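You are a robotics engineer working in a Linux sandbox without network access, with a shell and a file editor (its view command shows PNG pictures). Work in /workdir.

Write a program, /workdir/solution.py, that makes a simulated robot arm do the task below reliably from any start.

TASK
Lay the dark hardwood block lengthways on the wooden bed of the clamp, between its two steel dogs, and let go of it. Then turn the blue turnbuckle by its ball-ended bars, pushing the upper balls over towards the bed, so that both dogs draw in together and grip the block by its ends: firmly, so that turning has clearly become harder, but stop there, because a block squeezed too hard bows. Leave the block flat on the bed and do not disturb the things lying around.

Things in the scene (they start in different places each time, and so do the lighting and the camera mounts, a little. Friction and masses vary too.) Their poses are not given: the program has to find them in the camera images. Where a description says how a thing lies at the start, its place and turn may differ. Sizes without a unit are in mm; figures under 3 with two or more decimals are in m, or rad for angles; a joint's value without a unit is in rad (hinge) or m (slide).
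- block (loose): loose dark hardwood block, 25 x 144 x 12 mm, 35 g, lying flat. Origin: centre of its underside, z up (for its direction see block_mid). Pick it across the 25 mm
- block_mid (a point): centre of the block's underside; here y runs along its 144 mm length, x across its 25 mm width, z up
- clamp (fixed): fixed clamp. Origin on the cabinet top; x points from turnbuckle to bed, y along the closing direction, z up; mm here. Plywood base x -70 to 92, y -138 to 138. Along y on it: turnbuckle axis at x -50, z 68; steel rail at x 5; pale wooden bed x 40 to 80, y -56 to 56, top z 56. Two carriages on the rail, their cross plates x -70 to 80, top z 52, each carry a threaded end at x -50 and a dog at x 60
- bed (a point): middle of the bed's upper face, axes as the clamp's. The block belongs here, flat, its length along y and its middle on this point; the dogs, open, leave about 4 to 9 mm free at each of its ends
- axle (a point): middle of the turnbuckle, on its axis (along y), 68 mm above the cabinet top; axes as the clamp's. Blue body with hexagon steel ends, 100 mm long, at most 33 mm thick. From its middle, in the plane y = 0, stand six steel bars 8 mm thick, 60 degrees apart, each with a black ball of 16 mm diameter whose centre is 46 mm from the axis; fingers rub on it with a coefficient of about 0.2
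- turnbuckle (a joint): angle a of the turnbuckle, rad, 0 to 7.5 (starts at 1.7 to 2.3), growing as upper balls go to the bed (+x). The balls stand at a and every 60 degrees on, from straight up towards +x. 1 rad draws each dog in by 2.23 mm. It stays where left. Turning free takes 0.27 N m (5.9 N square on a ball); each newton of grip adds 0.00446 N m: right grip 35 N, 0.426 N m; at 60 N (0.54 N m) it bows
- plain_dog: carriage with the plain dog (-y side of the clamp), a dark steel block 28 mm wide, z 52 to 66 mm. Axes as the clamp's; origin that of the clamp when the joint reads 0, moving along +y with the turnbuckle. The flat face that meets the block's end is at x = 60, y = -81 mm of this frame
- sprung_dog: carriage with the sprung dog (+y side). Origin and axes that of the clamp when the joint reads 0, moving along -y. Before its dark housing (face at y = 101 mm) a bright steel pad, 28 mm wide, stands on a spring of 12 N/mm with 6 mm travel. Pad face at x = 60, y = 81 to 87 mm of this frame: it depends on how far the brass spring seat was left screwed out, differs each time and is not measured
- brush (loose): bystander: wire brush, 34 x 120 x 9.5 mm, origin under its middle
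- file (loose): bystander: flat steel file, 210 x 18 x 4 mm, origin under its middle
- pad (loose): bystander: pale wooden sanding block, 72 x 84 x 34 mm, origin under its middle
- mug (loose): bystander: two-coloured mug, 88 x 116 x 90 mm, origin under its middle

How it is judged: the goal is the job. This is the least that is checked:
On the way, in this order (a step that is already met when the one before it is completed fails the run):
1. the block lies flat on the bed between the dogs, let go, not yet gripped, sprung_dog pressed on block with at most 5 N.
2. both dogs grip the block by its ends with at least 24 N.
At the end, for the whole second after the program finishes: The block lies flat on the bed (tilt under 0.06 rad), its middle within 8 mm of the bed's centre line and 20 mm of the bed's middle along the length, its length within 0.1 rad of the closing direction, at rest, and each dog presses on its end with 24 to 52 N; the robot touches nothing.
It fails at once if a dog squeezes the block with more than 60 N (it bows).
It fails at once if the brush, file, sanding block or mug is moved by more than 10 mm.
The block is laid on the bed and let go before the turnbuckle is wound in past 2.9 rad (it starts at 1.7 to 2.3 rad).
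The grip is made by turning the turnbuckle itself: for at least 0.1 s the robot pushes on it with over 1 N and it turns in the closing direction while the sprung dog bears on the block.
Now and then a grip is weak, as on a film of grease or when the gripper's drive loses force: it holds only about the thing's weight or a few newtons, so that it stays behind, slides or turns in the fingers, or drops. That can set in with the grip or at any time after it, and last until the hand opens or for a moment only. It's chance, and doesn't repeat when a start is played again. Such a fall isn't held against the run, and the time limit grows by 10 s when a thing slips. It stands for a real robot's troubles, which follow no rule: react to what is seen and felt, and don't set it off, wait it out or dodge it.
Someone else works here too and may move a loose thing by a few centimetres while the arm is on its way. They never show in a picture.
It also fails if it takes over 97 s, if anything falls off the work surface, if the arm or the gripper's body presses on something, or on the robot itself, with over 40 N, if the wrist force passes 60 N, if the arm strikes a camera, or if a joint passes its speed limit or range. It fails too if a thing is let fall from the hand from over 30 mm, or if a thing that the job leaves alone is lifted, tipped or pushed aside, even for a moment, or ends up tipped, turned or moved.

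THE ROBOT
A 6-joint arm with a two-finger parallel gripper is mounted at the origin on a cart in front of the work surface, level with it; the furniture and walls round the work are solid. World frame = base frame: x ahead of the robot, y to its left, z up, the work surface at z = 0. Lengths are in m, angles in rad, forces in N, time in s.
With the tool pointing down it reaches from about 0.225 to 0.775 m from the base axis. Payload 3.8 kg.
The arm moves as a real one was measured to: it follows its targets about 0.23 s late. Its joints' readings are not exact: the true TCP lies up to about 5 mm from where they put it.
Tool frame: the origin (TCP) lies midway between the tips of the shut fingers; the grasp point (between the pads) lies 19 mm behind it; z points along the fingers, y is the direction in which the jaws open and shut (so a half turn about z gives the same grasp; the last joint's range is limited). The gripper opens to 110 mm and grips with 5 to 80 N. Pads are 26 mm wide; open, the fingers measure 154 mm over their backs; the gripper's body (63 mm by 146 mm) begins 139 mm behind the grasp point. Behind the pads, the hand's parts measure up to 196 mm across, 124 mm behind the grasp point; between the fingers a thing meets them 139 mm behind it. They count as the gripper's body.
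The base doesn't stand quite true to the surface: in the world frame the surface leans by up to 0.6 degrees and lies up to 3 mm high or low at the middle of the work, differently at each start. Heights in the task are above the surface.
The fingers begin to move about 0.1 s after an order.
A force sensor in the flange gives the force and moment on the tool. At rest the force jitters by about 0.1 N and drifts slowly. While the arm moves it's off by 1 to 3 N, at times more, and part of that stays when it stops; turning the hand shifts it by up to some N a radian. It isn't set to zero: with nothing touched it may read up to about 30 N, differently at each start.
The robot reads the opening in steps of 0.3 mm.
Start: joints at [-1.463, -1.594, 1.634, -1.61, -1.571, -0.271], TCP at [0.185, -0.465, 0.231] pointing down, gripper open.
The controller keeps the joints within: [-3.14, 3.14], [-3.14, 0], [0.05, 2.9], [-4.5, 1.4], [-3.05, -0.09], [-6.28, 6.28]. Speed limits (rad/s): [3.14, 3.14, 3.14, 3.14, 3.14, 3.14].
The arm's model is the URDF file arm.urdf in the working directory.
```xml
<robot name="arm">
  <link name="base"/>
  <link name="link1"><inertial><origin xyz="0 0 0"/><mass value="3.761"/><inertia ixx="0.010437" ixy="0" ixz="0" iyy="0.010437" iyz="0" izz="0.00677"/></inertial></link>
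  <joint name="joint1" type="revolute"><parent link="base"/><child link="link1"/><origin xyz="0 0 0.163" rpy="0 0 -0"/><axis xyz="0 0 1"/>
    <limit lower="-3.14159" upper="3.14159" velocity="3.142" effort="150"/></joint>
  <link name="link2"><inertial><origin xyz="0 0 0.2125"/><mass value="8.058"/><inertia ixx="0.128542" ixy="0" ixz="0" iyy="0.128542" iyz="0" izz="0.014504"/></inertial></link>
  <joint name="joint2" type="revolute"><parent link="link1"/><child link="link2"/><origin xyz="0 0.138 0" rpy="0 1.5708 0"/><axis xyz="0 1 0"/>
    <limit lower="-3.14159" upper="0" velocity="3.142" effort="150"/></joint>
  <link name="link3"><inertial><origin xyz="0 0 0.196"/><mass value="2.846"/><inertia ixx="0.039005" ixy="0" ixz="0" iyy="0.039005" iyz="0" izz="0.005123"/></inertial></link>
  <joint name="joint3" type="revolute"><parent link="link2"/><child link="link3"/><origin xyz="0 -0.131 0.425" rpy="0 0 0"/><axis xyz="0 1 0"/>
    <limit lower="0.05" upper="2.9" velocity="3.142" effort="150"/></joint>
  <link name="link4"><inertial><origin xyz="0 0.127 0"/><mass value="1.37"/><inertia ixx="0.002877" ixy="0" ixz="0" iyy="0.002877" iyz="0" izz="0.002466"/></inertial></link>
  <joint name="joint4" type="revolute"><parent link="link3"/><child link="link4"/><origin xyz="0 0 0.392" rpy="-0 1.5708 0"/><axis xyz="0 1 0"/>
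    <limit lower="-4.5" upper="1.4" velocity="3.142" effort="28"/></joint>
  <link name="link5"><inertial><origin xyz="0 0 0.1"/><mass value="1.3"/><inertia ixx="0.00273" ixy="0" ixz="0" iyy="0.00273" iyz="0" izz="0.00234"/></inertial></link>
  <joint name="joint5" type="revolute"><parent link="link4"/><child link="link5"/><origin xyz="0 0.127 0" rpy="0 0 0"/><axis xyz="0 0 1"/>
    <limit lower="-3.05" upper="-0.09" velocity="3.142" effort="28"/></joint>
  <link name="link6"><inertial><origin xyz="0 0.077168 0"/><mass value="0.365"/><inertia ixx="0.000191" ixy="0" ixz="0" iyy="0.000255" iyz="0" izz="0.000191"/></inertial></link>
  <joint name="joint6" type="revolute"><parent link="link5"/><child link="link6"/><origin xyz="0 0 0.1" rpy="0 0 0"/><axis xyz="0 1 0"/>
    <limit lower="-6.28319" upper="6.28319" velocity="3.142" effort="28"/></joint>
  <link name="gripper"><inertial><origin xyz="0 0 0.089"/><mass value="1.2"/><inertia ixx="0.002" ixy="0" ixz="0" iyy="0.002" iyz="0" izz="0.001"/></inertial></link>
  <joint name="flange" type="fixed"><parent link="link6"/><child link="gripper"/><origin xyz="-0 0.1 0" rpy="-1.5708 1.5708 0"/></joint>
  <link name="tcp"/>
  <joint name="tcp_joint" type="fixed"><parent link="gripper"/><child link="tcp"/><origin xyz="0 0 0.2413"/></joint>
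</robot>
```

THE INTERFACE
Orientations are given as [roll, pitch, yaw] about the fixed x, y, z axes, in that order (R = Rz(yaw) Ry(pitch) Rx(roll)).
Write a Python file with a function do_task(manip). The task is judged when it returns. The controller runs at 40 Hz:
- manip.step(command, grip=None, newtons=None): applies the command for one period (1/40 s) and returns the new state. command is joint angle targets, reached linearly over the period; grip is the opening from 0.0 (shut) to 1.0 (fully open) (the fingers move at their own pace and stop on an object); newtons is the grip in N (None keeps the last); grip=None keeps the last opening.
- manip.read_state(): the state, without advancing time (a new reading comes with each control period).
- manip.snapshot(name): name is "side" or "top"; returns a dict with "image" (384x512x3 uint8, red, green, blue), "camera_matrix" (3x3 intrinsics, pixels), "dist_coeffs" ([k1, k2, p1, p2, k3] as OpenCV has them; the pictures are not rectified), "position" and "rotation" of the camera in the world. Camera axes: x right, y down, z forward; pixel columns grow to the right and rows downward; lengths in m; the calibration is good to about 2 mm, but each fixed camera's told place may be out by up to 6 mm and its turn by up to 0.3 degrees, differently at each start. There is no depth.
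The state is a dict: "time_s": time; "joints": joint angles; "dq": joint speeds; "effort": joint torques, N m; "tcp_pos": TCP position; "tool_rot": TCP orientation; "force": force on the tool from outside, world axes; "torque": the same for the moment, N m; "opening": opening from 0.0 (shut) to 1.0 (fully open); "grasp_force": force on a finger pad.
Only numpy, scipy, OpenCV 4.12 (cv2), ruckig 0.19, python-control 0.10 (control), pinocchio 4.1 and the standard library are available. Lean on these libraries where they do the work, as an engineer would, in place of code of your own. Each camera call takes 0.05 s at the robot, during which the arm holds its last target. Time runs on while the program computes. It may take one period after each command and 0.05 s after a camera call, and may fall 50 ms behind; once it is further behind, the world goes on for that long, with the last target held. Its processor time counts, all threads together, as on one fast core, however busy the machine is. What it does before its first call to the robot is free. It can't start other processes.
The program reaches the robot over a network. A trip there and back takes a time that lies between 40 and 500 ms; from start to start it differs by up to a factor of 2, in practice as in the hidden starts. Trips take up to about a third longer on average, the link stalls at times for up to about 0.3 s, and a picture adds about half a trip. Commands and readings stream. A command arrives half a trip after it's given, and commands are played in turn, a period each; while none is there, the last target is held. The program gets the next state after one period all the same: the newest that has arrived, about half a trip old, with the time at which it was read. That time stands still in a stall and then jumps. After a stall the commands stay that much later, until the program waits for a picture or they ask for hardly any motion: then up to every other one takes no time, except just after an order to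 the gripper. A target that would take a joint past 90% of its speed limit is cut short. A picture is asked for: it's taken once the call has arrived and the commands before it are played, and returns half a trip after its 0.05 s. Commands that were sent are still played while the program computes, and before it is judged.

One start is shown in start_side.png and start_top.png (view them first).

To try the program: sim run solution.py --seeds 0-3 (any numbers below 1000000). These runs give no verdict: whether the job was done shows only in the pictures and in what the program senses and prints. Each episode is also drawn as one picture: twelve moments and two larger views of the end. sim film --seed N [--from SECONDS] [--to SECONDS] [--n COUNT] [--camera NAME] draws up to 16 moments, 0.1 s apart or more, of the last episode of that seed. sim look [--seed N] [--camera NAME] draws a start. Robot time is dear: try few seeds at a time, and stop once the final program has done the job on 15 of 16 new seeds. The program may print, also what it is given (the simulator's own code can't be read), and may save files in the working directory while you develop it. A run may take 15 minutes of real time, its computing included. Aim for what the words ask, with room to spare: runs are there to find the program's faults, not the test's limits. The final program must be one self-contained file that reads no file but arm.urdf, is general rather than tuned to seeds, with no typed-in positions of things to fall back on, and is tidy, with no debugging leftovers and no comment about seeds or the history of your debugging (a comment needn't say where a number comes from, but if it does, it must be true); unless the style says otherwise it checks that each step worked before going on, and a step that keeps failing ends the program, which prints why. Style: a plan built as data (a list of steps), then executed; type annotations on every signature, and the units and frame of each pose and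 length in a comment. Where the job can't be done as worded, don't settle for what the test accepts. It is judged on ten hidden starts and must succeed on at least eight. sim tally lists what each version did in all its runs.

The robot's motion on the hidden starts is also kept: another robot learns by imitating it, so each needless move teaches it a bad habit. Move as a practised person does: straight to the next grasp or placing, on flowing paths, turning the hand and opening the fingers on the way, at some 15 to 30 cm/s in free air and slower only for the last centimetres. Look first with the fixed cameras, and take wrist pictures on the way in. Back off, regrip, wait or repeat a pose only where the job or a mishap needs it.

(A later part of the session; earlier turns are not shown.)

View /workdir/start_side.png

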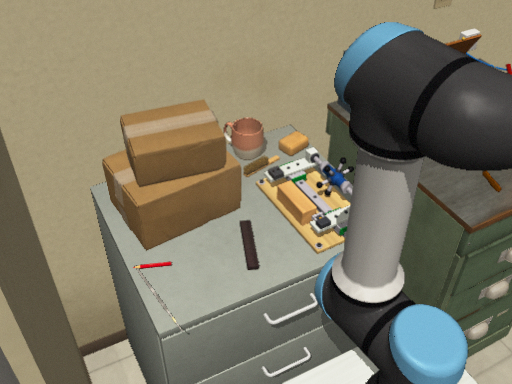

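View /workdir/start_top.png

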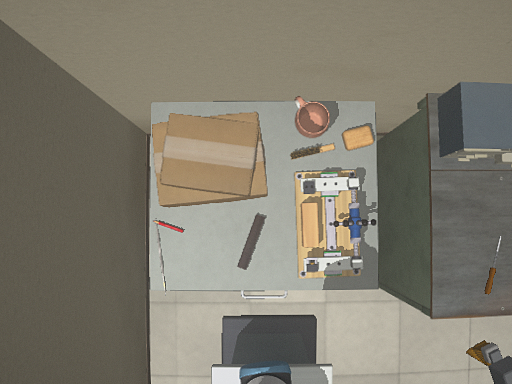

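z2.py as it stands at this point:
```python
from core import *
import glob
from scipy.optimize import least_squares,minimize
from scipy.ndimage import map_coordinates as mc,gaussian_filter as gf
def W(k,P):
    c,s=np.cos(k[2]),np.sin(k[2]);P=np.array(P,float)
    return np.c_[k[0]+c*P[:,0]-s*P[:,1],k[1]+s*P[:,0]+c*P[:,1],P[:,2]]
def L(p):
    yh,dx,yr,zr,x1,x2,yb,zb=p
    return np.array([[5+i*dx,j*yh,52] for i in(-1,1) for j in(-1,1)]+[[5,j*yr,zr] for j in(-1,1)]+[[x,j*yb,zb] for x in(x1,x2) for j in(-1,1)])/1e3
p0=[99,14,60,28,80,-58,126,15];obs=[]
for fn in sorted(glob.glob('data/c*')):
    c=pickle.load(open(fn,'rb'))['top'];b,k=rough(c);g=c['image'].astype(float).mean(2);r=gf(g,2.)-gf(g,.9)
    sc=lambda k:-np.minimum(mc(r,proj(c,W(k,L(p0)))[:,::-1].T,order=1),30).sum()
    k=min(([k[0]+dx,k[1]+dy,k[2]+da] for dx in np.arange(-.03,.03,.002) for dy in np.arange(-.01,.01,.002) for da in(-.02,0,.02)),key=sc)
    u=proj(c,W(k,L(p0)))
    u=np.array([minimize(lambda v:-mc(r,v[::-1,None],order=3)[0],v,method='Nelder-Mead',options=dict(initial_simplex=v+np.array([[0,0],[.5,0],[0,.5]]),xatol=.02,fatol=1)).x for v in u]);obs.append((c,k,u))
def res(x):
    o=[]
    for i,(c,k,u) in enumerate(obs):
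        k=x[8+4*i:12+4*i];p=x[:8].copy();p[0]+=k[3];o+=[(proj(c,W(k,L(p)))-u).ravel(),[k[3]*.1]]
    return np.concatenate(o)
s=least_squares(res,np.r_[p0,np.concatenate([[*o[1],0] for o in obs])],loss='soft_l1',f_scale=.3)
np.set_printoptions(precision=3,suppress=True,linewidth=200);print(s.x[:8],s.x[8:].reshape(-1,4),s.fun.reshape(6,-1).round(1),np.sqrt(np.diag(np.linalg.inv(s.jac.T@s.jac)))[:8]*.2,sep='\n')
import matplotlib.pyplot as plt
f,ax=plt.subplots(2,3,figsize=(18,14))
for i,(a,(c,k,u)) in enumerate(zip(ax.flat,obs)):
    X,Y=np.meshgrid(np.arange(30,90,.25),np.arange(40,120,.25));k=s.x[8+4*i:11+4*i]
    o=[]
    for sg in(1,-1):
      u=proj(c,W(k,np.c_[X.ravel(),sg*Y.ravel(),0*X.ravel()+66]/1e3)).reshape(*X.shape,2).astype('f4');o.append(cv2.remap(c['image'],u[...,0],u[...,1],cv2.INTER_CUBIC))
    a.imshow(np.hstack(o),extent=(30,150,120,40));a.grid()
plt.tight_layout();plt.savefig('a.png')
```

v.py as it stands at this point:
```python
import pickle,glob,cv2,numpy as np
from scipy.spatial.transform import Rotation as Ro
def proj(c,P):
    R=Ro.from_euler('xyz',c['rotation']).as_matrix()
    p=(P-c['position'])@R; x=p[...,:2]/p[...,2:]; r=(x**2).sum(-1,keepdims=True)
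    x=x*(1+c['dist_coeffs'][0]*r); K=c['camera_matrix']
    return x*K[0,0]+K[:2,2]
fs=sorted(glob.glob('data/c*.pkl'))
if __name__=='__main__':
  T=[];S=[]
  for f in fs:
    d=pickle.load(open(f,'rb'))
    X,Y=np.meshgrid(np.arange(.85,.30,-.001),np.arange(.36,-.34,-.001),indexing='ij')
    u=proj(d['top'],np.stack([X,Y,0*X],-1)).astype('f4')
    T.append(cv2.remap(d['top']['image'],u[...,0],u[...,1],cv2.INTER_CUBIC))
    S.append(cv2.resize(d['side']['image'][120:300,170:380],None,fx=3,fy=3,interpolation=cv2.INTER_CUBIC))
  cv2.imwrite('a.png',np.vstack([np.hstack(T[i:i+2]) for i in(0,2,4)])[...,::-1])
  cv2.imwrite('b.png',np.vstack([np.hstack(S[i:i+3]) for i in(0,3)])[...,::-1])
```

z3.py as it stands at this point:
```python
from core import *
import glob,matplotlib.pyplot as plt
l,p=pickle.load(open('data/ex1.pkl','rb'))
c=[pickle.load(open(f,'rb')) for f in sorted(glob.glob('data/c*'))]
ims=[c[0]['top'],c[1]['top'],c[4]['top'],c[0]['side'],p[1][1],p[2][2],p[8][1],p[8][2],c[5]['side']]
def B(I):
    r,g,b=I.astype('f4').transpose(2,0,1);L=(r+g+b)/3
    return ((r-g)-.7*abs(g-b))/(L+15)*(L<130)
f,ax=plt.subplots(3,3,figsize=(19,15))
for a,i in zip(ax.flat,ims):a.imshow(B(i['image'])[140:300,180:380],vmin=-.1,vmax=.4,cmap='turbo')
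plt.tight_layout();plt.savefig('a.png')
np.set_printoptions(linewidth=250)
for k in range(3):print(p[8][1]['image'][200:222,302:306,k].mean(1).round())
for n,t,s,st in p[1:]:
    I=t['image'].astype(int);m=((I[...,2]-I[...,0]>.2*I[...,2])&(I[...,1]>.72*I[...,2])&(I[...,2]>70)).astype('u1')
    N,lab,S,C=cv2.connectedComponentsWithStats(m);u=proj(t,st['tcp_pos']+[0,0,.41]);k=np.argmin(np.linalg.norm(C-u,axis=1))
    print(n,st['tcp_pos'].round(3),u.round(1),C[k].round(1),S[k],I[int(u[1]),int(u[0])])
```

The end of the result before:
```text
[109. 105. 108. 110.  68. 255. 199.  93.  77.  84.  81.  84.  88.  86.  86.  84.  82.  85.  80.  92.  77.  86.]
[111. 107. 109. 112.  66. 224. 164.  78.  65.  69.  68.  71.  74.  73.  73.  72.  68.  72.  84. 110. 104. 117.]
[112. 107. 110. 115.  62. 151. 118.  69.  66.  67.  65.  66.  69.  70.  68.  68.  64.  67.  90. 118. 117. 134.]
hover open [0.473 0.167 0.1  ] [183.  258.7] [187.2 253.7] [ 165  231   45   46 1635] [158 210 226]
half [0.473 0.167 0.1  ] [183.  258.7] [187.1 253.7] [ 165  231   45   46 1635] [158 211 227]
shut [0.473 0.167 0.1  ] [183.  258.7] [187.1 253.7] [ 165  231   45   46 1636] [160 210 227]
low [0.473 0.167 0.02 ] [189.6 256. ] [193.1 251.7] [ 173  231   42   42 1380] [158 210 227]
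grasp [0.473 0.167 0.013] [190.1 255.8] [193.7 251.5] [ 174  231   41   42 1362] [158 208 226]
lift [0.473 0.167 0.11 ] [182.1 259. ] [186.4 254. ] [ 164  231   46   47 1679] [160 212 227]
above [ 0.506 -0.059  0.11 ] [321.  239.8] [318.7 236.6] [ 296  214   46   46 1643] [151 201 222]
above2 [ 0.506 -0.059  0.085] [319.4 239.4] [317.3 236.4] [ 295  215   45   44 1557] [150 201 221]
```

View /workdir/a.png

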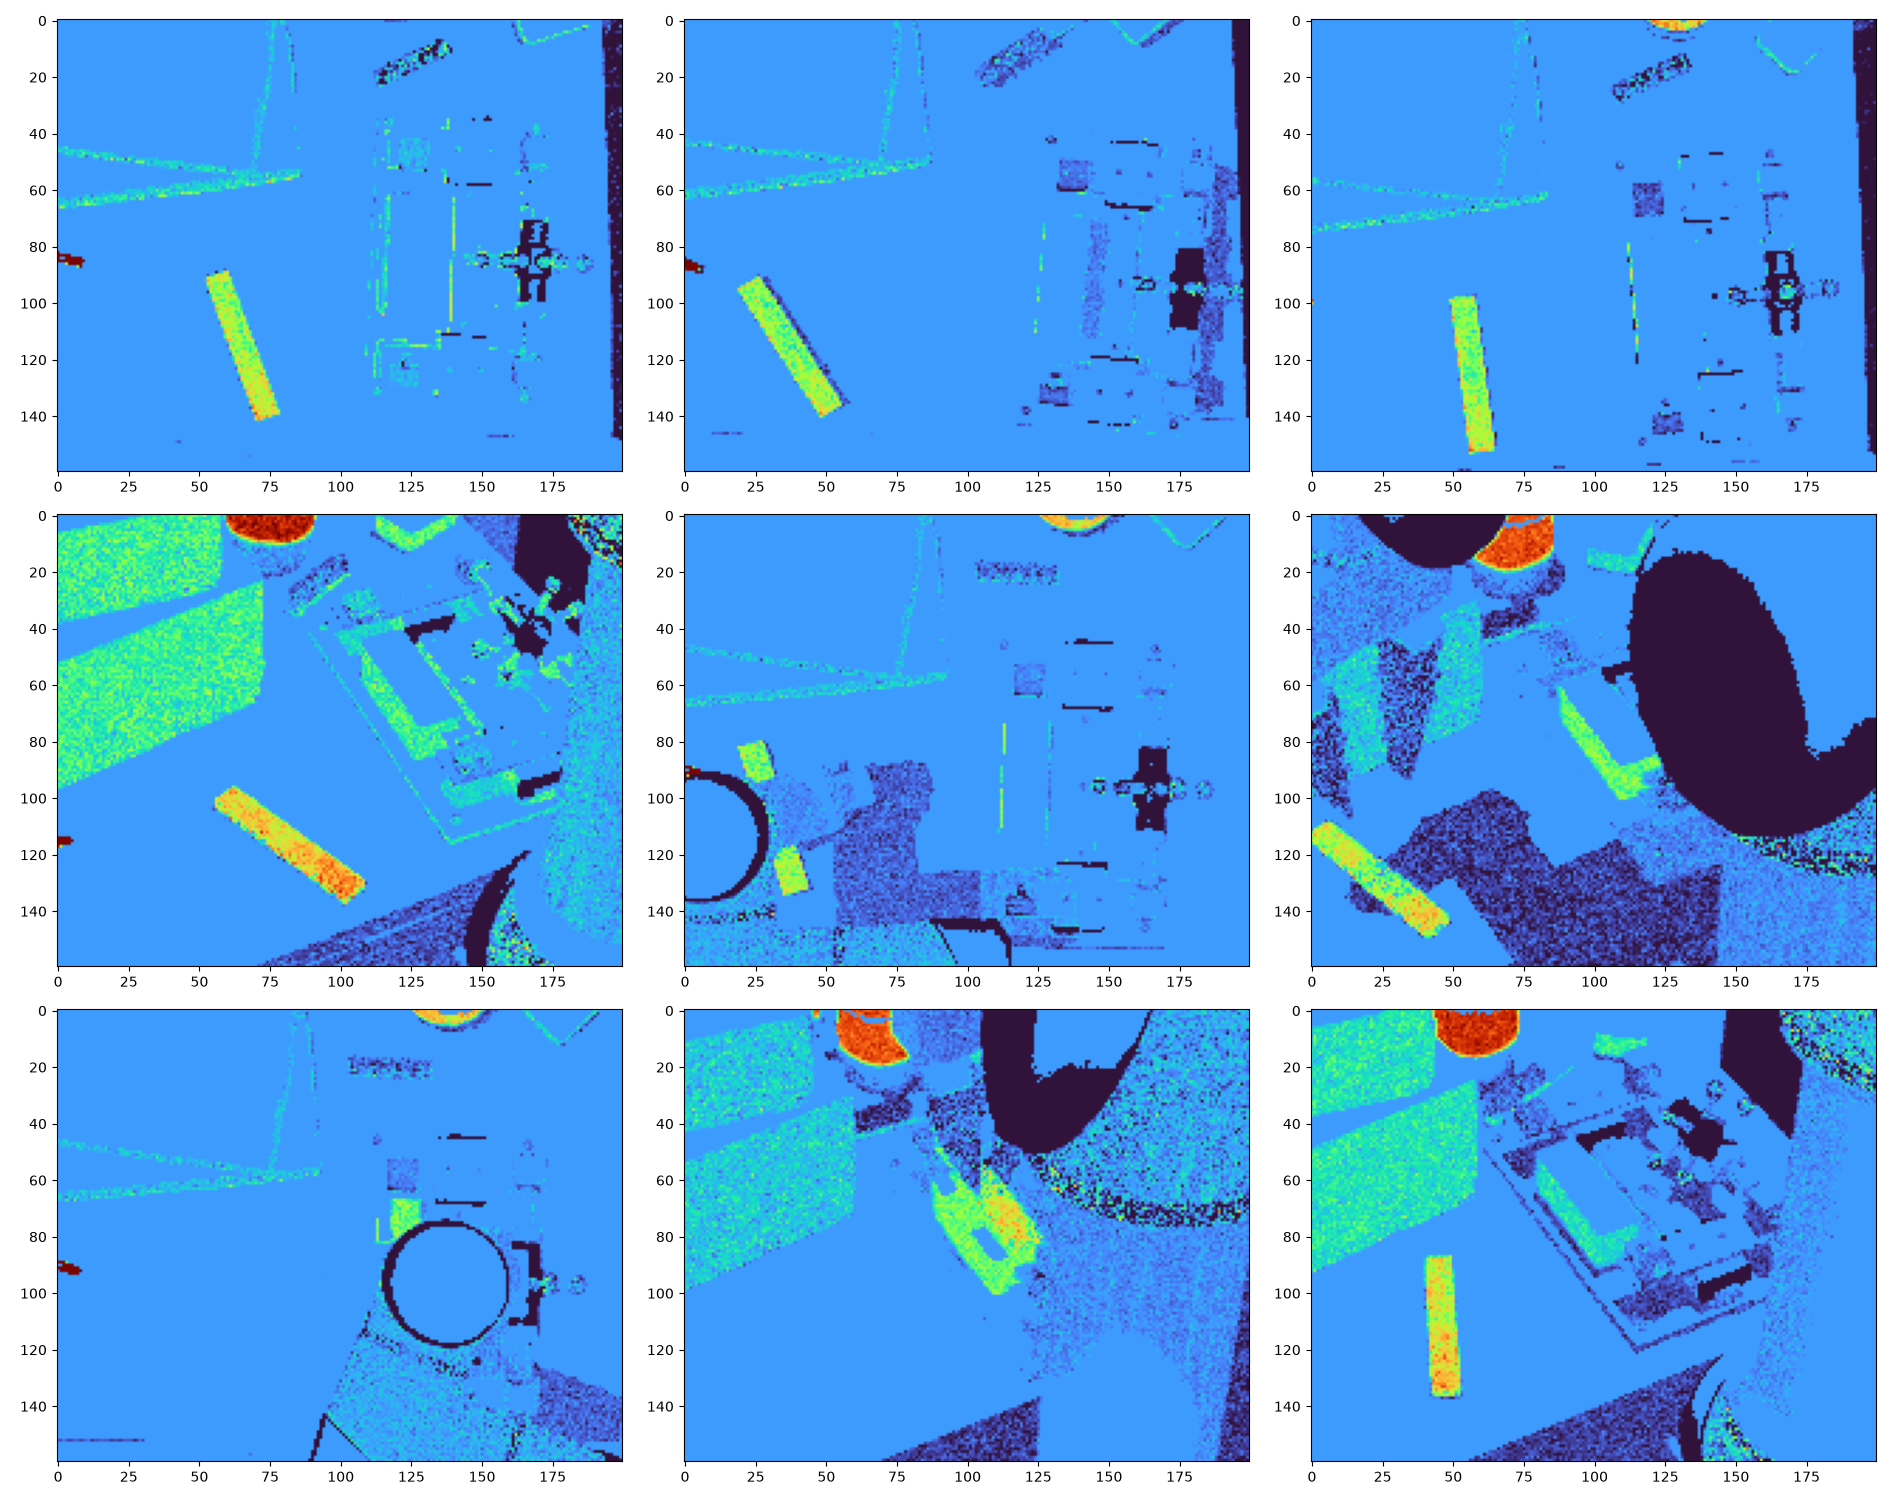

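```bash
cd /workdir; cat > solution.py <<'E'
"""Lay the hardwood block on the clamp's bed and wind the turnbuckle until it is firmly gripped.

Units are m, rad, N and s throughout.  Frames:
  scene  the world as the top camera tells it, z measured from the work surface
  arm    the world as the joint readings tell it: arm = scene + Job.offset
  clamp  x from turnbuckle to bed, y along the closing direction, z up from the work surface
  block  origin under its middle, x along its length, z up
A pose is [x, y, z, yaw].  The hand always points straight down; its yaw is that of the tool's x axis.
"""
from __future__ import annotations

from dataclasses import dataclass, field
from typing import Any, Callable, Iterator, Sequence

import cv2
import numpy as np
import pinocchio as pin
import ruckig
from scipy.ndimage import map_coordinates
from scipy.optimize import minimize

Array = np.ndarray

# Robot
PERIOD = 0.025          # s
TOOL_LENGTH = 0.2413    # m, tool frame: force sensor to TCP
FULL_OPENING = 0.110    # m
CAP_HEIGHT = 0.372      # m above the TCP: the light blue cap on the tool's axis
CAP_RADIUS = 0.039      # m

# Block (m, block frame)
BLOCK_LENGTH, BLOCK_WIDTH, BLOCK_HEIGHT = 0.144, 0.025, 0.012

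# Clamp (m, clamp frame)
BED = np.array([0.060, 0.0, 0.056])
BED_HALF_WIDTH = 0.020
DOG_FACE = 0.081        # |y| of the plain dog's face at angle 0
PAD_SETBACK = 0.006     # the sprung pad's face stands up to this much further out
AXLE = np.array([-0.050, 0.0, 0.068])
BAR_LENGTH, BALL_RADIUS = 0.046, 0.008
SCREWS = np.array([[x, side * y, z] for side in (-1, 1) for x, y, z in (
    (-0.009, 0.0997, 0.052), (0.019, 0.0997, 0.052),        # cross plates
    (0.005, 0.0597, 0.027),                                 # rail
    (0.080, 0.126, 0.015), (-0.058, 0.126, 0.015))])        # base

# Turnbuckle
BALL_PITCH = np.pi / 3          # rad
START_ANGLES = (1.7, 2.3)       # rad
LEAD = 0.00223                  # m per rad, each dog
GRIP_PER_RAD = 2 * LEAD * 12e3  # N per rad once the spring bears
TORQUE_PER_GRIP = 0.00446       # N m per N
FIRST_BEARING = (DOG_FACE - BLOCK_LENGTH / 2) / LEAD        # rad: the dogs cannot bear sooner
LAST_BEARING = FIRST_BEARING + PAD_SETBACK / (2 * LEAD)     # rad: nor later

# How the job is done
HAND_FORCE = 30.0       # N on the block
PICK_OPENING = 0.060    # m
RELEASE_OPENING = 0.042  # m
TIP_GAP = 0.002         # m from the block's underside up to the fingertips
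HOVER = 0.070           # m, fingertips over the block's underside for the last look before the grasp
CARRY_HEIGHT = 0.090    # m, scene z of the block's underside
PUSH_DEPTH = 0.008      # m, fingertip below the centre of the ball it pushes
PUSH_GAP = 0.005        # m, pad behind the ball before a push
PUSH_END = 0.36         # rad from straight up: where a push leaves its ball
PUSH_RATE = 0.55        # rad/s
GRIP_GOAL, GRIP_ENOUGH = 37.0, 32.0     # N


class Setback(Exception):
    """A step did not work; the plan may go on from the step named `resume`."""

    def __init__(self, why: str, resume: str | None = None) -> None:
        super().__init__(why)
        self.resume = resume


# ---------------------------------------------------------------- geometry

def turn(yaw: float) -> Array:
    """Rotation matrix about z."""
    return pin.rpy.rpyToMatrix(0.0, 0.0, float(yaw))


def from_frame(pose: Array, points: Any) -> Array:
    """Points (m) given in the frame at `pose`, in the frame that `pose` is given in."""
    return np.asarray(points) @ turn(pose[3]).T + pose[:3]


def into_frame(pose: Array, points: Array) -> Array:
    """The inverse of from_frame."""
    return (points - pose[:3]) @ turn(pose[3])


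def nearest(angle: float, reference: float, period: float = np.pi) -> float:
    """`angle` plus as many periods as bring it closest to `reference`."""
    return angle + period * round((reference - angle) / period)


def ball_centre(lean: Any) -> Array:
    """Centre (m, clamp frame) of a ball that leans by `lean` from straight up towards the bed."""
    return AXLE + BAR_LENGTH * np.stack([np.sin(lean), np.zeros_like(lean), np.cos(lean)], axis=-1)


def polish(score: Callable[[Array], float], start: Array, steps: Sequence[float]) -> tuple[Array, float]:
    """The local maximum of `score` near `start`, and its value."""
    simplex = np.vstack([np.zeros(len(steps)), np.eye(len(steps))])
    fit = minimize(lambda u: -score(start + u * steps), simplex[0], method="Nelder-Mead",
                   options={"initial_simplex": simplex, "xatol": 0.05, "fatol": np.inf})
    return start + fit.x * steps, -fit.fun


# ---------------------------------------------------------------- seeing

class View:
    """One picture with its calibration."""

    def __init__(self, shot: dict[str, Any]) -> None:
        self.red, self.green, self.blue = cv2.split(np.asarray(shot["image"], np.float32))
        self.grey = (self.red + self.green + self.blue) / 3
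        self.matrix = np.asarray(shot["camera_matrix"])
        self.distortion = np.asarray(shot["dist_coeffs"])
        self.position = np.asarray(shot["position"])    # m, scene
        self.rotation = pin.rpy.rpyToMatrix(np.asarray(shot["rotation"]))

    def pixels(self, points: Array) -> Array:
        """Column and row of points (m, scene)."""
        rays = (points.reshape(-1, 3) - self.position) @ self.rotation
        found, _ = cv2.projectPoints(rays, np.zeros(3), np.zeros(3), self.matrix, self.distortion)
        return found.reshape(*points.shape[:-1], 2)

    def at_height(self, pixels: Array, z: float) -> Array:
        """The points (m, scene) at height `z` that the pixels show."""
        flat = cv2.undistortPoints(pixels.reshape(-1, 1, 2).astype(float), self.matrix, self.distortion)
        rays = np.c_[flat[:, 0], np.ones(len(flat))] @ self.rotation.T
        return self.position + rays * ((z - self.position[2]) / rays[:, 2:])

    def sample(self, layer: Array, points: Array) -> Array:
        """Values of an image-sized layer at points (m, scene)."""
        return map_coordinates(layer, np.moveaxis(self.pixels(points)[..., ::-1], -1, 0), order=1)

    def hardwood(self) -> Array:
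        """From 0 to 1, how much each pixel has the block's dark red-brown colour, in light or shade."""
        reddish = np.clip((self.red - self.green) / (self.grey + 15) / 0.12, 0, 1)
        not_yellow = np.clip(((self.blue + 3) / (self.green + 3) - 0.72) / 0.12, 0, 1)
        dark = np.clip((140 - self.grey) / 30, 0, 1)
        return cv2.GaussianBlur(reddish * not_yellow * dark * (self.red < 1.9 * self.green + 10), (0, 0), 0.8)


def find_clamp(top: View) -> Array:
    """The clamp's pose (scene): roughly from the blue turnbuckle, then exactly from the screw heads."""
    blue = ((top.blue > 1.8 * top.red + 10) & (top.blue > 1.3 * top.green)).astype(np.uint8)
    count, labels = cv2.connectedComponents(cv2.dilate(blue, np.ones((9, 9), np.uint8)))
    spots = np.minimum(cv2.GaussianBlur(top.grey, (0, 0), 2.0) - cv2.GaussianBlur(top.grey, (0, 0), 0.9), 45.0)
    shifts = np.stack(np.meshgrid(*[np.arange(-0.006, 0.0061, 0.002)] * 2, [0.0]), axis=-1).reshape(-1, 1, 3)
    best, best_score = None, 0.0
    for label in range(1, count):
        rows, columns = np.nonzero((labels == label) & (blue > 0))
        if not 100 < len(rows) < 700:
            continue
        body = top.at_height(np.c_[columns, rows], AXLE[2])
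        centre, sides, degrees = cv2.minAreaRect(body[:, :2].astype(np.float32))
        across = np.radians(degrees) + (np.pi / 2 if sides[0] > sides[1] else 0.0)
        for yaw in np.add.outer([across, across + np.pi], np.arange(-0.16, 0.161, 0.02)).ravel():
            pose = np.r_[np.r_[centre, AXLE[2]] - turn(yaw) @ AXLE, yaw]
            scores = top.sample(spots, from_frame(pose, SCREWS) + shifts).mean(axis=1)
            if scores.max() > best_score:
                best, best_score = pose + np.r_[shifts[scores.argmax(), 0], 0.0], scores.max()
    if best is not None:
        def screws(p: Array) -> Array:
            return top.sample(spots, from_frame(np.insert(p, 2, 0.0), SCREWS))
        fit, _ = polish(lambda p: screws(p).mean(), best[[0, 1, 3]], [0.001, 0.001, 0.01])
        if np.count_nonzero(screws(fit) > 8.0) >= 7:
            return np.insert(fit, 2, 0.0)
    raise Setback("the clamp is not to be seen", "survey")


def find_angle(top: View, clamp: Array, low: float, high: float) -> float:
    """The turnbuckle's angle between `low` and `high` that puts the upper balls on black pixels."""
    black = cv2.GaussianBlur(np.clip((75 - top.grey) / 40, 0, 1), (0, 0), 2.0)
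    angles = np.arange(low, high, 0.01)
    leans = angles[:, None] + BALL_PITCH * np.arange(6)
    weights = np.clip(np.cos(leans) / 0.5, 0, 1)
    scores = (top.sample(black, from_frame(clamp, ball_centre(leans))) * weights).sum(axis=1) / weights.sum(axis=1)
    if scores.max() < 0.4:
        raise Setback("the turnbuckle's balls are not to be seen", "survey")
    return float(angles[scores.argmax()])


def edge_contrast(view: View, wood: Array, block: Array, outline: Array, normals: Array) -> float:
    """From 0 to 1, how well points of the outline (m, block frame) of a block at pose `block` (scene) fit."""
    facing = normals @ into_frame(block, view.position) > 0
    edge = outline + np.outer(~facing, [0.0, 0.0, BLOCK_HEIGHT])
    inside, outside = view.sample(wood, from_frame(block, [edge - 0.003 * normals, edge + 0.003 * normals]))
    return float(np.mean(inside - outside))


def block_outline(ends: Sequence[int], stations: Array) -> tuple[Array, Array]:
    """Points and outward normals (m, block frame) on the given ends, and on both sides at x = `stations`."""
    rows = [[end * BLOCK_LENGTH / 2, y, 0, end, 0, 0] for end in ends for y in np.linspace(-0.008, 0.008, 7)]
    rows += [[x, side * BLOCK_WIDTH / 2, 0, 0, side, 0] for side in (-1, 1) for x in stations]
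    table = np.array(rows)
    return table[:, :3], table[:, 3:]


def find_block(view: View, around: Array, reach: float) -> Array | None:
    """Pose (scene) of the block lying within `reach` of the point `around` (scene) and at its height."""
    cell, wood = 0.004, view.hardwood()
    ticks = np.arange(-reach - 0.08, reach + 0.08, cell)
    grid = np.stack(np.meshgrid(ticks, ticks, [0.0]), axis=-1)[:, :, 0] + around
    ground = view.sample(wood, grid + [0.0, 0.0, BLOCK_HEIGHT / 2])
    patch = np.stack(np.meshgrid(*[cell * np.arange(-22, 23)] * 2, [0.0]), axis=-1)[:, :, 0]
    candidates = []
    for yaw in np.arange(0, np.pi, 0.1):
        beyond = np.max(np.abs(patch @ turn(yaw))[..., :2] - [BLOCK_LENGTH / 2, BLOCK_WIDTH / 2], axis=-1)
        inside, rim = beyond < 0, (beyond > 0.004) & (beyond < 0.014)
        match = cv2.filter2D(ground, -1, inside / inside.sum() - rim / rim.sum(), borderType=cv2.BORDER_CONSTANT)
        candidates.append((match.max(), *grid.reshape(-1, 3)[match.argmax(), :2], yaw))
    outline = block_outline((-1, 1), np.linspace(-0.066, 0.066, 14))
    fit, contrast = polish(lambda p: edge_contrast(view, wood, np.insert(p, 2, around[2]), *outline),
                           np.array(max(candidates)[1:]), [0.002, 0.002, 0.03])
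    return np.insert(fit, 2, around[2]) if contrast > 0.4 else None


def find_far_end(top: View, expected: Array, reach: float) -> Array | None:
    """Shift (m, block frame) of the block from the pose `expected` (scene), told from its +x end alone."""
    wood = top.hardwood()
    outline = block_outline((1,), BLOCK_LENGTH / 2 - np.linspace(0.004, 0.012, 3))

    def contrast(shift: Array) -> float:
        return edge_contrast(top, wood, np.r_[from_frame(expected, [*shift, 0.0]), expected[3]], *outline)

    trials = [np.array([x, y]) for x in np.arange(-reach, reach, 0.003) for y in np.arange(-0.009, 0.01, 0.003)]
    shift, best = polish(contrast, max(trials, key=contrast), [0.001, 0.001])
    return np.r_[shift, 0.0] if best > 0.4 else None


def find_hand(top: View, expected: Array) -> Array | None:
    """The TCP (m, scene) near `expected`, told from the round cap on top of the wrist."""
    cap = expected + [0.0, 0.0, CAP_HEIGHT]
    radius = CAP_RADIUS * top.matrix[0, 0] / (top.position[2] - cap[2])     # pixels
    pale_blue = (top.red < 0.87 * top.blue) & (top.green > 0.76 * top.blue) & (top.blue > 70)
    mask = cv2.morphologyEx(pale_blue.astype(np.uint8), cv2.MORPH_OPEN, np.ones((3, 3), np.uint8))
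    for contour in cv2.findContours(mask, cv2.RETR_EXTERNAL, cv2.CHAIN_APPROX_NONE)[0]:
        moments = cv2.moments(cv2.convexHull(contour))
        if 0.8 < moments["m00"] / (np.pi * radius ** 2) < 1.2:
            seen = top.at_height(np.array([moments["m10"], moments["m01"]]) / moments["m00"], cap[2])[0]
            if np.linalg.norm(seen - cap) < 0.025:
                return expected + seen - cap
    return None


# ---------------------------------------------------------------- moving

@dataclass(frozen=True)
class Leg:
    """A minimum-jerk move to `pose` (arm frame) that begins `overlap` s before the last one ends."""
    pose: Array
    duration: float
    overlap: float = 0.0


def pace(start: Array, end: Array, speed: float = 0.20) -> float:
    """Time for a leg between two poses at a mean `speed` (m/s), longer when it is short or turns far."""
    return max(0.35 + np.linalg.norm(end[:3] - start[:3]) / speed, 0.9 * abs(end[3] - start[3]))


class Arm:
    """Streams hand poses (arm frame) to the robot and keeps what it reports."""

    def __init__(self, manip: Any) -> None:
        self.model = pin.buildModelFromUrdf("arm.urdf")
        self.data = self.model.createData()
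        self.tcp_frame = self.model.getFrameId("tcp")
        self.manip = manip
        self.state = manip.read_state()
        self.joints = np.array(self.state["joints"])
        self.target = np.r_[self.state["tcp_pos"], self.state["tool_rot"][2]]
        self.grip = 1.0
        self.recent = [self.raw_wrench()]
        self.zero = self.recent[0]

    @property
    def position(self) -> Array:
        """TCP (m, arm frame) as last reported."""
        return np.array(self.state["tcp_pos"])

    @property
    def opening(self) -> float:
        """Gap between the pads, m."""
        return self.state["opening"] * FULL_OPENING

    def raw_wrench(self) -> Array:
        """Rows force (N) and moment (N m) in the tool frame, in which the sensor's offset stays put."""
        return np.array([self.state["force"], self.state["torque"]]) @ self.tool_rotation()

    def tool_rotation(self) -> Array:
        return pin.rpy.rpyToMatrix(np.array(self.state["tool_rot"]))

    def tare(self) -> None:
        self.zero = np.mean(self.recent, axis=0)

    def wrench(self, yaw: float = 0.0) -> Array:
        """Force and moment on the tool since the last tare, in the arm's axes turned by `yaw`."""
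        return (self.raw_wrench() - self.zero) @ self.tool_rotation().T @ turn(yaw)

    def set_opening(self, opening: float) -> None:
        """The fingers start for `opening` (m) with the next command."""
        self.grip = opening / FULL_OPENING

    def command(self, pose: Array) -> None:
        """Spend one period going to `pose`."""
        goal = pin.rpy.rpyToMatrix(np.pi, 0.0, float(pose[3]))
        joints = self.joints
        for _ in range(3):
            jacobian = pin.computeFrameJacobian(self.model, self.data, joints, self.tcp_frame, pin.LOCAL_WORLD_ALIGNED)
            now = pin.updateFramePlacement(self.model, self.data, self.tcp_frame)
            error = np.r_[pose[:3] - now.translation, pin.log3(goal @ now.rotation.T)]
            joints = joints + np.linalg.solve(jacobian, error)
        if np.any(joints < self.model.lowerPositionLimit) or np.any(joints > self.model.upperPositionLimit):
            raise Setback("the hand's goal is out of reach")
        self.joints, self.target = joints, np.array(pose)
        self.state = self.manip.step(joints, self.grip, HAND_FORCE)
        self.recent = self.recent[-7:] + [self.raw_wrench()]

    def follow(self, *legs: Leg) -> Iterator[float]:
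        """Play the legs, blended where they overlap; yields the time (s) after each period."""
        origin = self.target
        shifts = np.diff([origin] + [leg.pose for leg in legs], axis=0)
        durations = np.array([leg.duration for leg in legs])
        ends = np.cumsum(durations - [leg.overlap for leg in legs])
        for time in np.arange(PERIOD, ends.max() + PERIOD, PERIOD):
            u = np.clip((time - ends) / durations + 1, 0, 1)
            self.command(origin + (u ** 3 * (10 - 15 * u + 6 * u * u)) @ shifts)
            yield time

    def move(self, *legs: Leg) -> None:
        """Play the legs through what should be free air."""
        for _ in self.follow(*legs):
            pass

    def hold_until(self, done: Callable[[], bool], patience: float) -> bool:
        """Keep the target until `done`, for at most `patience` s."""
        for _ in range(round(patience / PERIOD)):
            if done():
                return True
            self.command(self.target)
        return done()

    def arrive(self, within: float = 0.0005) -> None:
        """Let the lagging arm come to `within` (m) of its target."""
        self.hold_until(lambda: np.linalg.norm(self.position - self.target[:3]) < within, 1.2)

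    def feel_down(self, floor: float, speed: float, touching: Callable[[], bool]) -> Array | None:
        """Sink at `speed` (m/s) until `touching`; the TCP (m, arm frame) there, or None at arm z `floor`."""
        while self.position[2] > floor + 0.0005:
            if touching():
                return self.position
            lowest = max(floor, self.position[2] - 0.45 * speed)    # do not run on while the link stalls
            z = min(self.target[2], max(self.target[2] - speed * PERIOD, lowest))
            self.command(np.r_[self.target[:2], z, self.target[3]])
        return None

    def look(self, camera: str) -> View:
        return View(self.manip.snapshot(camera))


# ---------------------------------------------------------------- the job

@dataclass
class Job:
    """What is known so far."""
    arm: Arm
    clamp: Array = field(default_factory=lambda: np.zeros(4))       # pose, scene
    block: Array = field(default_factory=lambda: np.zeros(4))       # pose, scene, where last seen lying
    offset: Array = field(default_factory=lambda: np.zeros(3))      # m, arm minus scene
    side_error: Array = field(default_factory=lambda: np.zeros(4))  # a pose as the side camera tells it, minus scene
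    overhang: float = 0.0           # m, clamp y of the held block's middle from the TCP
    angle: float = 0.0              # rad, turnbuckle
    efforts: list[tuple[float, float]] = field(default_factory=list)    # turnbuckle angle (rad), torque (N m)

    def hand_at(self, point: Any) -> Array:
        """Hand pose (arm frame) with the TCP at `point` (m, clamp frame) and the jaws along the clamp's x."""
        yaw = nearest(self.clamp[3] + np.pi / 2, self.arm.target[3])
        return np.r_[from_frame(self.clamp, point) + self.offset, yaw]

    def hand_over_block(self, height: float) -> Array:
        """Hand pose (arm frame) with the TCP `height` (m) over the middle of the block's underside."""
        yaw = nearest(self.block[3], self.hand_at(BED)[3])
        return np.r_[self.block[:3] + self.offset + [0.0, 0.0, height], yaw]

    def in_clamp(self, position: Array) -> Array:
        """A point of the arm frame in the clamp frame, m."""
        return into_frame(self.clamp, position - self.offset)

    def block_on_bed(self, y: float = 0.0, z: float = BED[2]) -> Array:
        """Pose (scene) of the block in line with the bed at clamp `y` and `z`, its +x end at the plain dog."""
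        return np.r_[from_frame(self.clamp, [BED[0], y, z]), self.clamp[3] - np.pi / 2]

    def holds_block(self) -> bool:
        return abs(self.arm.opening - BLOCK_WIDTH) < 0.007

    def register_hand(self, top: View) -> None:
        """Tie the arm's x and y to the top camera's, from a picture of the arm at rest."""
        seen = find_hand(top, self.arm.target[:3] - self.offset)
        if seen is None:
            raise Setback("the wrist is not to be seen from above", "look again")
        self.offset = self.arm.target[:3] - seen


def raised(pose: Array, height: float) -> Array:
    """`pose`, `height` (m) higher."""
    return pose + [0.0, 0.0, height, 0.0]


def survey(job: Job) -> None:
    """Find the clamp, its turnbuckle's angle and the block before moving."""
    top, side = job.arm.look("top"), job.arm.look("side")
    job.clamp = find_clamp(top)
    job.angle = find_angle(top, job.clamp, START_ANGLES[0] - 0.1, START_ANGLES[1] + 0.1)
    block = find_block(top, job.block_on_bed(z=0.0)[:3], 0.32)
    if block is None:
        raise Setback("the block is not to be seen", "survey")
    job.block = block
    sideways = find_block(side, block[:3], 0.03)
    if sideways is not None:
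        job.side_error = np.r_[sideways[:3], nearest(sideways[3], block[3])] - block


def look_again(job: Job) -> None:
    """After a mishap: take the open hand out of the top camera's way and find the block anew."""
    arm = job.arm
    arm.set_opening(max(arm.opening, RELEASE_OPENING))
    clear = job.hand_at([-0.10, 0.03, 0.17])
    up = np.r_[arm.target[:2], clear[2], arm.target[3]]
    arm.move(Leg(up, 1.0), Leg(clear, pace(up, clear), 0.35))
    arm.arrive()
    top = arm.look("top")
    block = find_block(top, job.block_on_bed(z=0.0)[:3], 0.32)
    if block is None:
        raise Setback("the block is not to be seen", "look again")
    on_bed = find_block(top, job.block_on_bed()[:3], 0.03)
    if on_bed is not None and abs(into_frame(job.clamp, on_bed[:3])[0] - BED[0]) < BED_HALF_WIDTH:
        block = on_bed
    job.block = block


def approach_block(job: Job) -> None:
    """Fly to just over the block and see where the hand is and whether the block has been moved."""
    arm = job.arm
    arm.set_opening(PICK_OPENING)
    hover = job.hand_over_block(HOVER)
    over = np.r_[hover[:2], max(hover[2], arm.target[2]), hover[3]]
    flight = pace(arm.target, hover, 0.30)
    sink = max(0.6 * flight, 0.8)
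    arm.move(Leg(over, flight), Leg(hover, sink, min(sink - 0.25, flight)))
    arm.arrive(0.002)
    top, side = arm.look("top"), arm.look("side")
    job.register_hand(top)
    seen = find_block(side, job.block[:3], 0.07) if job.block[2] == 0.0 else None
    if seen is not None:
        seen = np.r_[seen[:3], nearest(seen[3], job.block[3])] - job.side_error
        if np.linalg.norm(seen[:2] - job.block[:2]) > 0.004 or abs(seen[3] - job.block[3]) > 0.05:
            print("the block has been moved")
            job.block = seen


def grasp_block(job: Job) -> None:
    """Go down round the block and close.  On the work surface the fingertips first feel its height."""
    arm = job.arm
    arm.tare()
    on_surface = job.block[2] == 0.0
    low = job.hand_over_block(0.011 if on_surface else TIP_GAP)
    over = np.r_[low[:2], arm.target[2], low[3]]
    sideways = pace(arm.target, over)
    arm.move(Leg(over, sideways), Leg(low, 0.8, min(sideways, 0.4)))
    if on_surface:
        touch = arm.feel_down(low[2] - 0.025, 0.010, lambda: arm.state["grasp_force"] > 0.3 or arm.wrench()[0, 2] > 4)
        if touch is None:
            raise Setback("no surface under the block", "look again")
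        job.offset[2] = touch[2]
        arm.move(Leg(job.hand_over_block(TIP_GAP), 0.1))
    arm.arrive(0.002)
    arm.set_opening(0.0)
    arm.hold_until(lambda: arm.opening < 0.015 or (job.holds_block() and arm.state["grasp_force"] > 0.8 * HAND_FORCE), 1.0)
    if not job.holds_block():
        raise Setback("the fingers did not close on the block", "look again")


def carry_block(job: Job) -> None:
    """Lift the block over the bed and see how it sits in the hand."""
    arm = job.arm
    over = job.hand_at([BED[0], 0.004, CARRY_HEIGHT + TIP_GAP])
    up = np.r_[arm.target[:2], over[2], arm.target[3]]
    for _ in arm.follow(Leg(up, 0.9), Leg(over, pace(up, over), 0.55)):
        if not job.holds_block():
            raise Setback("the block slipped from the fingers", "look again")
    arm.arrive(0.001)
    top = arm.look("top")
    job.register_hand(top)
    tcp = job.in_clamp(arm.target[:3])
    shift = find_far_end(top, job.block_on_bed(tcp[1], CARRY_HEIGHT), 0.036)
    if shift is None or not job.holds_block():
        raise Setback("the block is not in the hand as it should be", "look again")
    job.overhang = -shift[0]
    job.offset += turn(job.clamp[3]) @ [tcp[0] - (BED[0] + shift[1]), 0.0, 0.0]     # the jaws centre the block


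def lay_block(job: Job) -> None:
    """Lower the block between the dogs until the bed carries it, and let go."""
    arm = job.arm
    arm.tare()
    above = job.hand_at(BED + [0.0, 0.001 - job.overhang, TIP_GAP + 0.012])
    arm.move(Leg(np.r_[above[:2], arm.target[2], above[3]], 0.4), Leg(above, 0.55, 0.35))
    touch = arm.feel_down(above[2] - 0.020, 0.010, lambda: arm.wrench()[0, 2] > 2.5 or not job.holds_block())
    if not job.holds_block():
        raise Setback("the block slipped from the fingers", "look again")
    if touch is None:
        raise Setback("no bed under the block", "look again")
    height = job.in_clamp(touch)[2] - TIP_GAP - BED[2]
    if height > 0.005:
        side = np.sign(arm.wrench(job.clamp[3])[1, 0])
        job.overhang += 0.003 * side
        arm.move(Leg(np.r_[touch + [0.0, 0.0, 0.008], above[3]], 0.4))
        arm.arrive()
        raise Setback("the block came down on a dog", "lay block")
    job.offset[2] += height
    arm.command(np.r_[above[:2], touch[2], above[3]])
    arm.set_opening(RELEASE_OPENING)
    if not arm.hold_until(lambda: arm.opening > BLOCK_WIDTH + 0.006, 1.5):
        raise Setback("the fingers did not open")


def push_pose(job: Job, lean: float, gap: float = 0.0) -> Array:
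    """Hand pose (arm frame) with the open hand's rear pad `gap` (m) behind the ball at `lean`."""
    return job.hand_at(ball_centre(lean) + [FULL_OPENING / 2 - BALL_RADIUS - gap, 0.0, -PUSH_DEPTH])


def next_lean(job: Job) -> float:
    """Lean of the ball to push next."""
    return nearest(job.angle, PUSH_END - 0.2 - BALL_PITCH / 2, BALL_PITCH)


def over_balls(job: Job, pose: Array) -> Array:
    """`pose` (arm frame) at the height at which the fingertips clear every ball."""
    return np.r_[pose[:2], job.hand_at(ball_centre(0.0))[2] + BALL_RADIUS + 0.006, pose[3]]


def check_block(job: Job, leeway: float) -> None:
    """See that the block lies in line with the bed, at most `leeway` (m) beyond the plain dog's face."""
    shift = find_far_end(job.arm.look("top"), job.block_on_bed(), 0.02)
    room = DOG_FACE - LEAD * job.angle - BLOCK_LENGTH / 2
    if shift is None or abs(shift[1]) > 0.006 or not -room - PAD_SETBACK - leeway < shift[0] < room + leeway:
        raise Setback("the block does not lie between the dogs", "look again")


def approach_turnbuckle(job: Job) -> None:
    """Take the hand over the first ball, opening it on the way, and see that the block stayed."""
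    arm = job.arm
    over = over_balls(job, push_pose(job, next_lean(job), PUSH_GAP))
    up = np.r_[arm.target[:2], over[2], arm.target[3]]
    for time in arm.follow(Leg(up, 0.8), Leg(over, 0.9, 0.35)):
        if time > 0.85:
            arm.set_opening(FULL_OPENING)
    arm.arrive(0.003)
    check_block(job, 0.001)


def bearing_angle(efforts: Sequence[tuple[float, float]]) -> float | None:
    """The angle at which the dogs began to bear, from the rise in torque; None while there is no clear rise."""
    angles, torques = np.reshape(efforts, (-1, 2)).T
    free = angles < FIRST_BEARING - 0.05
    if free.all():
        return None
    grips = (torques[~free] - np.median(torques[free])) / TORQUE_PER_GRIP
    rising = angles[~free] > angles[-1] - 0.2
    if rising.sum() < 5 or np.median(grips[rising]) < 8.0:
        return None
    return float(np.median((angles[~free] - grips / GRIP_PER_RAD)[rising]))


def grip_force(job: Job) -> float:
    """The dogs' force on the block, N."""
    bearing = bearing_angle(job.efforts)
    return 0.0 if bearing is None else GRIP_PER_RAD * (job.angle - bearing)


def feel_ball(job: Job) -> tuple[float, float, float]:
    """Lean of the ball at the rear pad, the pad's push on it (N) and the torque that makes (N m)."""
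    tcp = job.in_clamp(job.arm.position)
    pad = tcp[0] - FULL_OPENING / 2 - AXLE[0]       # m, clamp x from the axle
    lean = float(np.arcsin(np.clip((pad + BALL_RADIUS) / BAR_LENGTH, -1, 1)))
    force, moment = job.arm.wrench(job.clamp[3])
    # The moment is far less noisy than the force, so the push is worked out from it.
    lever = tcp[2] + TOOL_LENGTH - ball_centre(lean)[2]
    push = (moment[1] - force[2] * FULL_OPENING / 2) / lever
    return lean, push, push * BAR_LENGTH * np.cos(lean) + force[2] * pad


def push_ball(job: Job) -> None:
    """Reach behind the next ball and push it over, stopping short if the grip comes right."""
    arm, first = job.arm, next_lean(job)
    spoke = job.angle - first       # turnbuckle angle at which this ball stands straight up
    behind = push_pose(job, first, PUSH_GAP)
    over = over_balls(job, behind)
    if np.linalg.norm(over[:3] - arm.target[:3]) > 0.005:
        up = over_balls(job, arm.target)
        back = up + np.r_[turn(job.clamp[3]) @ [-0.003, 0.0, 0.0], 0.0]
        arm.move(Leg(np.r_[back[:2], arm.target[2:]], 0.2), Leg(back, 0.5, 0.15), Leg(over, 0.8, 0.45),
                 Leg(behind, 0.55, 0.3))
    else:
        arm.move(Leg(behind, 0.6))
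    arm.arrive(0.002)
    arm.tare()

    profile, now, following = ruckig.Ruckig(1, PERIOD), ruckig.InputParameter(1), ruckig.OutputParameter(1)
    now.current_position = [first - PUSH_GAP / (BAR_LENGTH * np.cos(first))]
    now.max_velocity, now.max_acceleration, now.max_jerk = [PUSH_RATE], [4.0], [40.0]
    begun, stamp, resting = None, None, 0.0
    while resting < 1.0:
        bearing = bearing_angle(job.efforts)
        wanted = (LAST_BEARING if bearing is None else bearing) + GRIP_GOAL / GRIP_PER_RAD - spoke
        goal = wanted if wanted < PUSH_END + 0.1 else PUSH_END
        now.target_position = [max(goal, now.current_position[0])]
        profile.update(now, following)
        following.pass_to_input(now)
        sent = now.current_position[0]
        pose = push_pose(job, max(sent, first))
        arm.command(push_pose(job, max(sent, first), BAR_LENGTH * np.cos(first) * max(first - sent, 0.0)))
        lean, push, torque = feel_ball(job)
        if push > 25.0:
            raise Setback("the turnbuckle is jammed")
        if push > 2.5 and arm.state["time_s"] != stamp:
            stamp, begun = arm.state["time_s"], lean if begun is None else begun
            job.angle = spoke + lean
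            if begun + 0.06 < lean < sent - 0.04:
                job.efforts.append((job.angle, torque))
        if sent > goal - 0.002:
            resting += PERIOD
            if lean > sent - 0.025:
                break
    if begun is None:
        raise Setback("the finger missed the ball")


def tighten(job: Job) -> None:
    """Push ball after ball over until the grip is firm."""
    while grip_force(job) < GRIP_ENOUGH:
        if job.angle > LAST_BEARING + GRIP_ENOUGH / GRIP_PER_RAD:
            raise Setback("the dogs are wound in, but turning has not become harder")
        push_ball(job)
        print(f"turnbuckle at {job.angle:.2f} rad, grip {grip_force(job):.0f} N")


def withdraw(job: Job) -> None:
    """Take the finger off the ball, lift the hand clear and see that the block is still in place."""
    arm = job.arm
    back = arm.target + np.r_[turn(job.clamp[3]) @ [-0.004, 0.0, 0.0], 0.0]
    up = raised(back, 0.06)
    away = up + np.r_[turn(job.clamp[3]) @ [-0.06, 0.0, 0.0], 0.0]
    arm.move(Leg(back, 0.25), Leg(up, 0.8, 0.15), Leg(away, 0.7, 0.5))
    arm.arrive(0.003)
    check_block(job, 0.005)


@dataclass(frozen=True)
class Step:
    name: str
    run: Callable[[Job], None]
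    only_after_mishap: bool = False


PLAN = [
    Step("survey", survey),
    Step("look again", look_again, only_after_mishap=True),
    Step("approach block", approach_block),
    Step("grasp block", grasp_block),
    Step("carry block", carry_block),
    Step("lay block", lay_block),
    Step("approach turnbuckle", approach_turnbuckle),
    Step("tighten", tighten),
    Step("withdraw", withdraw),
]
MOST_TRIES = 3


def do_task(manip: Any) -> None:
    """Run the plan, going back to an earlier step where one asks for it."""
    job = Job(Arm(manip))
    names = [step.name for step in PLAN]
    failures = dict.fromkeys(names, 0)
    index, resumed = 0, False
    while index < len(PLAN):
        step = PLAN[index]
        try:
            if resumed or not step.only_after_mishap:
                step.run(job)
            index, resumed = index + 1, False
        except Setback as setback:
            failures[step.name] += 1
            print(f"{step.name}: {setback}")
            if setback.resume is None or failures[step.name] >= MOST_TRIES:
                print("giving up")
                return
            index, resumed = names.index(setback.resume), True
    print("done")
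E
cat > mkdev.py <<'E'
import sys
src=open('solution.py').read()
src+='''

import pickle
_do=do_task
class _Rec:
    def __init__(s,m):s.m=m;s.log=[];s.pics=[];s.tag='';s.job=None
    def read_state(s):return s.m.read_state()
    def step(s,q,g=None,n=None):
        if s.job:g,n=_hook(s,g,n)
        st=s.m.step(q,g,n);s.log.append(dict(st,cmd=s.job.arm.target.copy(),tag=s.tag,zero=s.job.arm.zero));return st
    def snapshot(s,n):
        p=s.m.snapshot(n);j=s.job;s.pics.append((s.tag,n,p,j.arm.target.copy(),j.offset.copy()));return p
def _hook(s,g,n):return g,n
def do_task(m):
    r=_Rec(m)
    def wrap(st):
        def f(j):
            r.tag=st.name;r.job=j
            try:st.run(j)
            finally:
                if st.name not in('tighten',):print(' ',round(j.arm.state['time_s'],1),st.name,'off',(j.offset*1e3).round(1),'ovh',round(j.overhang*1e3,1),*(('clamp',j.clamp.round(3),'a',round(j.angle,2),'blk',j.block.round(3),j.side_error.round(4)) if st.name in('survey','look again') else ()))
        return Step(st.name,f,st.only_after_mishap)
    PLAN[:]=[wrap(s) for s in PLAN]
    try:_do(r)
    finally:
        j=r.job;n='r%d'%int(r.pics[0][2]['position'][0]*1e7);print(n)
        pickle.dump((r.log,r.pics,dict(clamp=j.clamp,offset=j.offset,efforts=j.efforts,angle=j.angle)),open('/workdir/data/%s.pkl'%n,'wb'))
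_ffe=find_far_end
def find_far_end(*a):
    s=_ffe(*a);print('   end',None if s is None else (s*1e3).round(1));return s
'''
if len(sys.argv)>1:src+=open(sys.argv[1]).read()
open('dev.py','w').write(src)
E
cat > t1.py <<'E'
import solution as S,pickle,glob,time,numpy as np
np.set_printoptions(precision=4,suppress=True)
for f in sorted(glob.glob('data/c*')):
    d=pickle.load(open(f,'rb'));t0=time.process_time();t=S.View(d['top']);c=S.find_clamp(t);t1=time.process_time();a=S.find_angle(t,c,1.6,2.4)
    b=S.find_block(t,c[:3],.32);t2=time.process_time();s=S.find_block(S.View(d['side']),b[:3],.03);print(c,round(a,2),b,s-b,np.array([t1-t0,t2-t1,time.process_time()-t2]))
l,p=pickle.load(open('data/ex1.pkl','rb'))
for n,t,s,st in p:
    t=S.View(t);h=S.find_hand(t,st['tcp_pos']-[0,0,.005]);e=np.r_[st['tcp_pos']-[0,0,.013],st['tool_rot'][2]+np.pi]
    print(n,None if h is None else h-st['tcp_pos'],S.find_block(S.View(s),np.array([.47,.16,0]),.07),S.find_far_end(t,e,.036))
E
python t1.py
```

```text
[ 0.515  -0.1433  0.      1.5028] 1.7 [0.4406 0.0694 0.     0.332 ] [-0.0008  0.0003  0.      0.0046] [0.0226 0.0906 0.028 ]
[ 0.486  -0.1635  0.      1.4487] 2.04 [0.4358 0.1486 0.     0.5482] [ 0.0009  0.0061  0.     -0.0037] [0.012  0.0866 0.0282]
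[ 0.4706 -0.1754  0.      1.5956] 1.78 [0.4662 0.0546 0.     2.5305] [ 0.0002  0.004   0.     -0.0062] [0.0116 0.0719 0.0269]
[ 0.5033 -0.1188  0.      1.5335] 1.75 [0.4733 0.1691 0.     0.3055] [-0.011   0.0031  0.      0.0036] [0.0105 0.0712 0.0263]
[ 0.4983 -0.1397  0.      1.6177] 2.24 [0.4343 0.0868 0.     0.0959] [ 0.0027 -0.0027  0.      0.0116] [0.0121 0.0718 0.0269]
[ 0.5159 -0.1042  0.      1.5648] 1.87 [0.4726 0.1123 0.     2.7385] [ 0.0029 -0.0107  0.     -0.0013] [0.0116 0.0708 0.0274]
start None [0.4622 0.1721 0.     0.3096] None
hover open [ 0.0059 -0.0007 -0.005 ] [0.4637 0.1727 0.     0.313 ] [-0.0037 -0.0075  0.    ]
half [ 0.0059 -0.0007 -0.005 ] [0.4625 0.1724 0.     0.3106] [-0.0037 -0.0074  0.    ]
shut [ 0.0059 -0.0006 -0.005 ] [0.4621 0.172  0.     0.3109] [-0.0037 -0.0075  0.    ]
low [ 0.0056 -0.0009 -0.005 ] None [-0.0001  0.0012  0.    ]
grasp [ 0.0055 -0.0009 -0.005 ] [0.465  0.1697 0.     0.3398] [-0.0001 -0.002   0.    ]
lift [ 0.006  -0.0009 -0.005 ] None [ 0.0005 -0.0019  0.    ]
above [ 0.0043 -0.0009 -0.005 ] None [-0.0021 -0.0025  0.    ]
above2 [ 0.004 -0.001 -0.005] None [-0.0019 -0.0022  0.    ]
```

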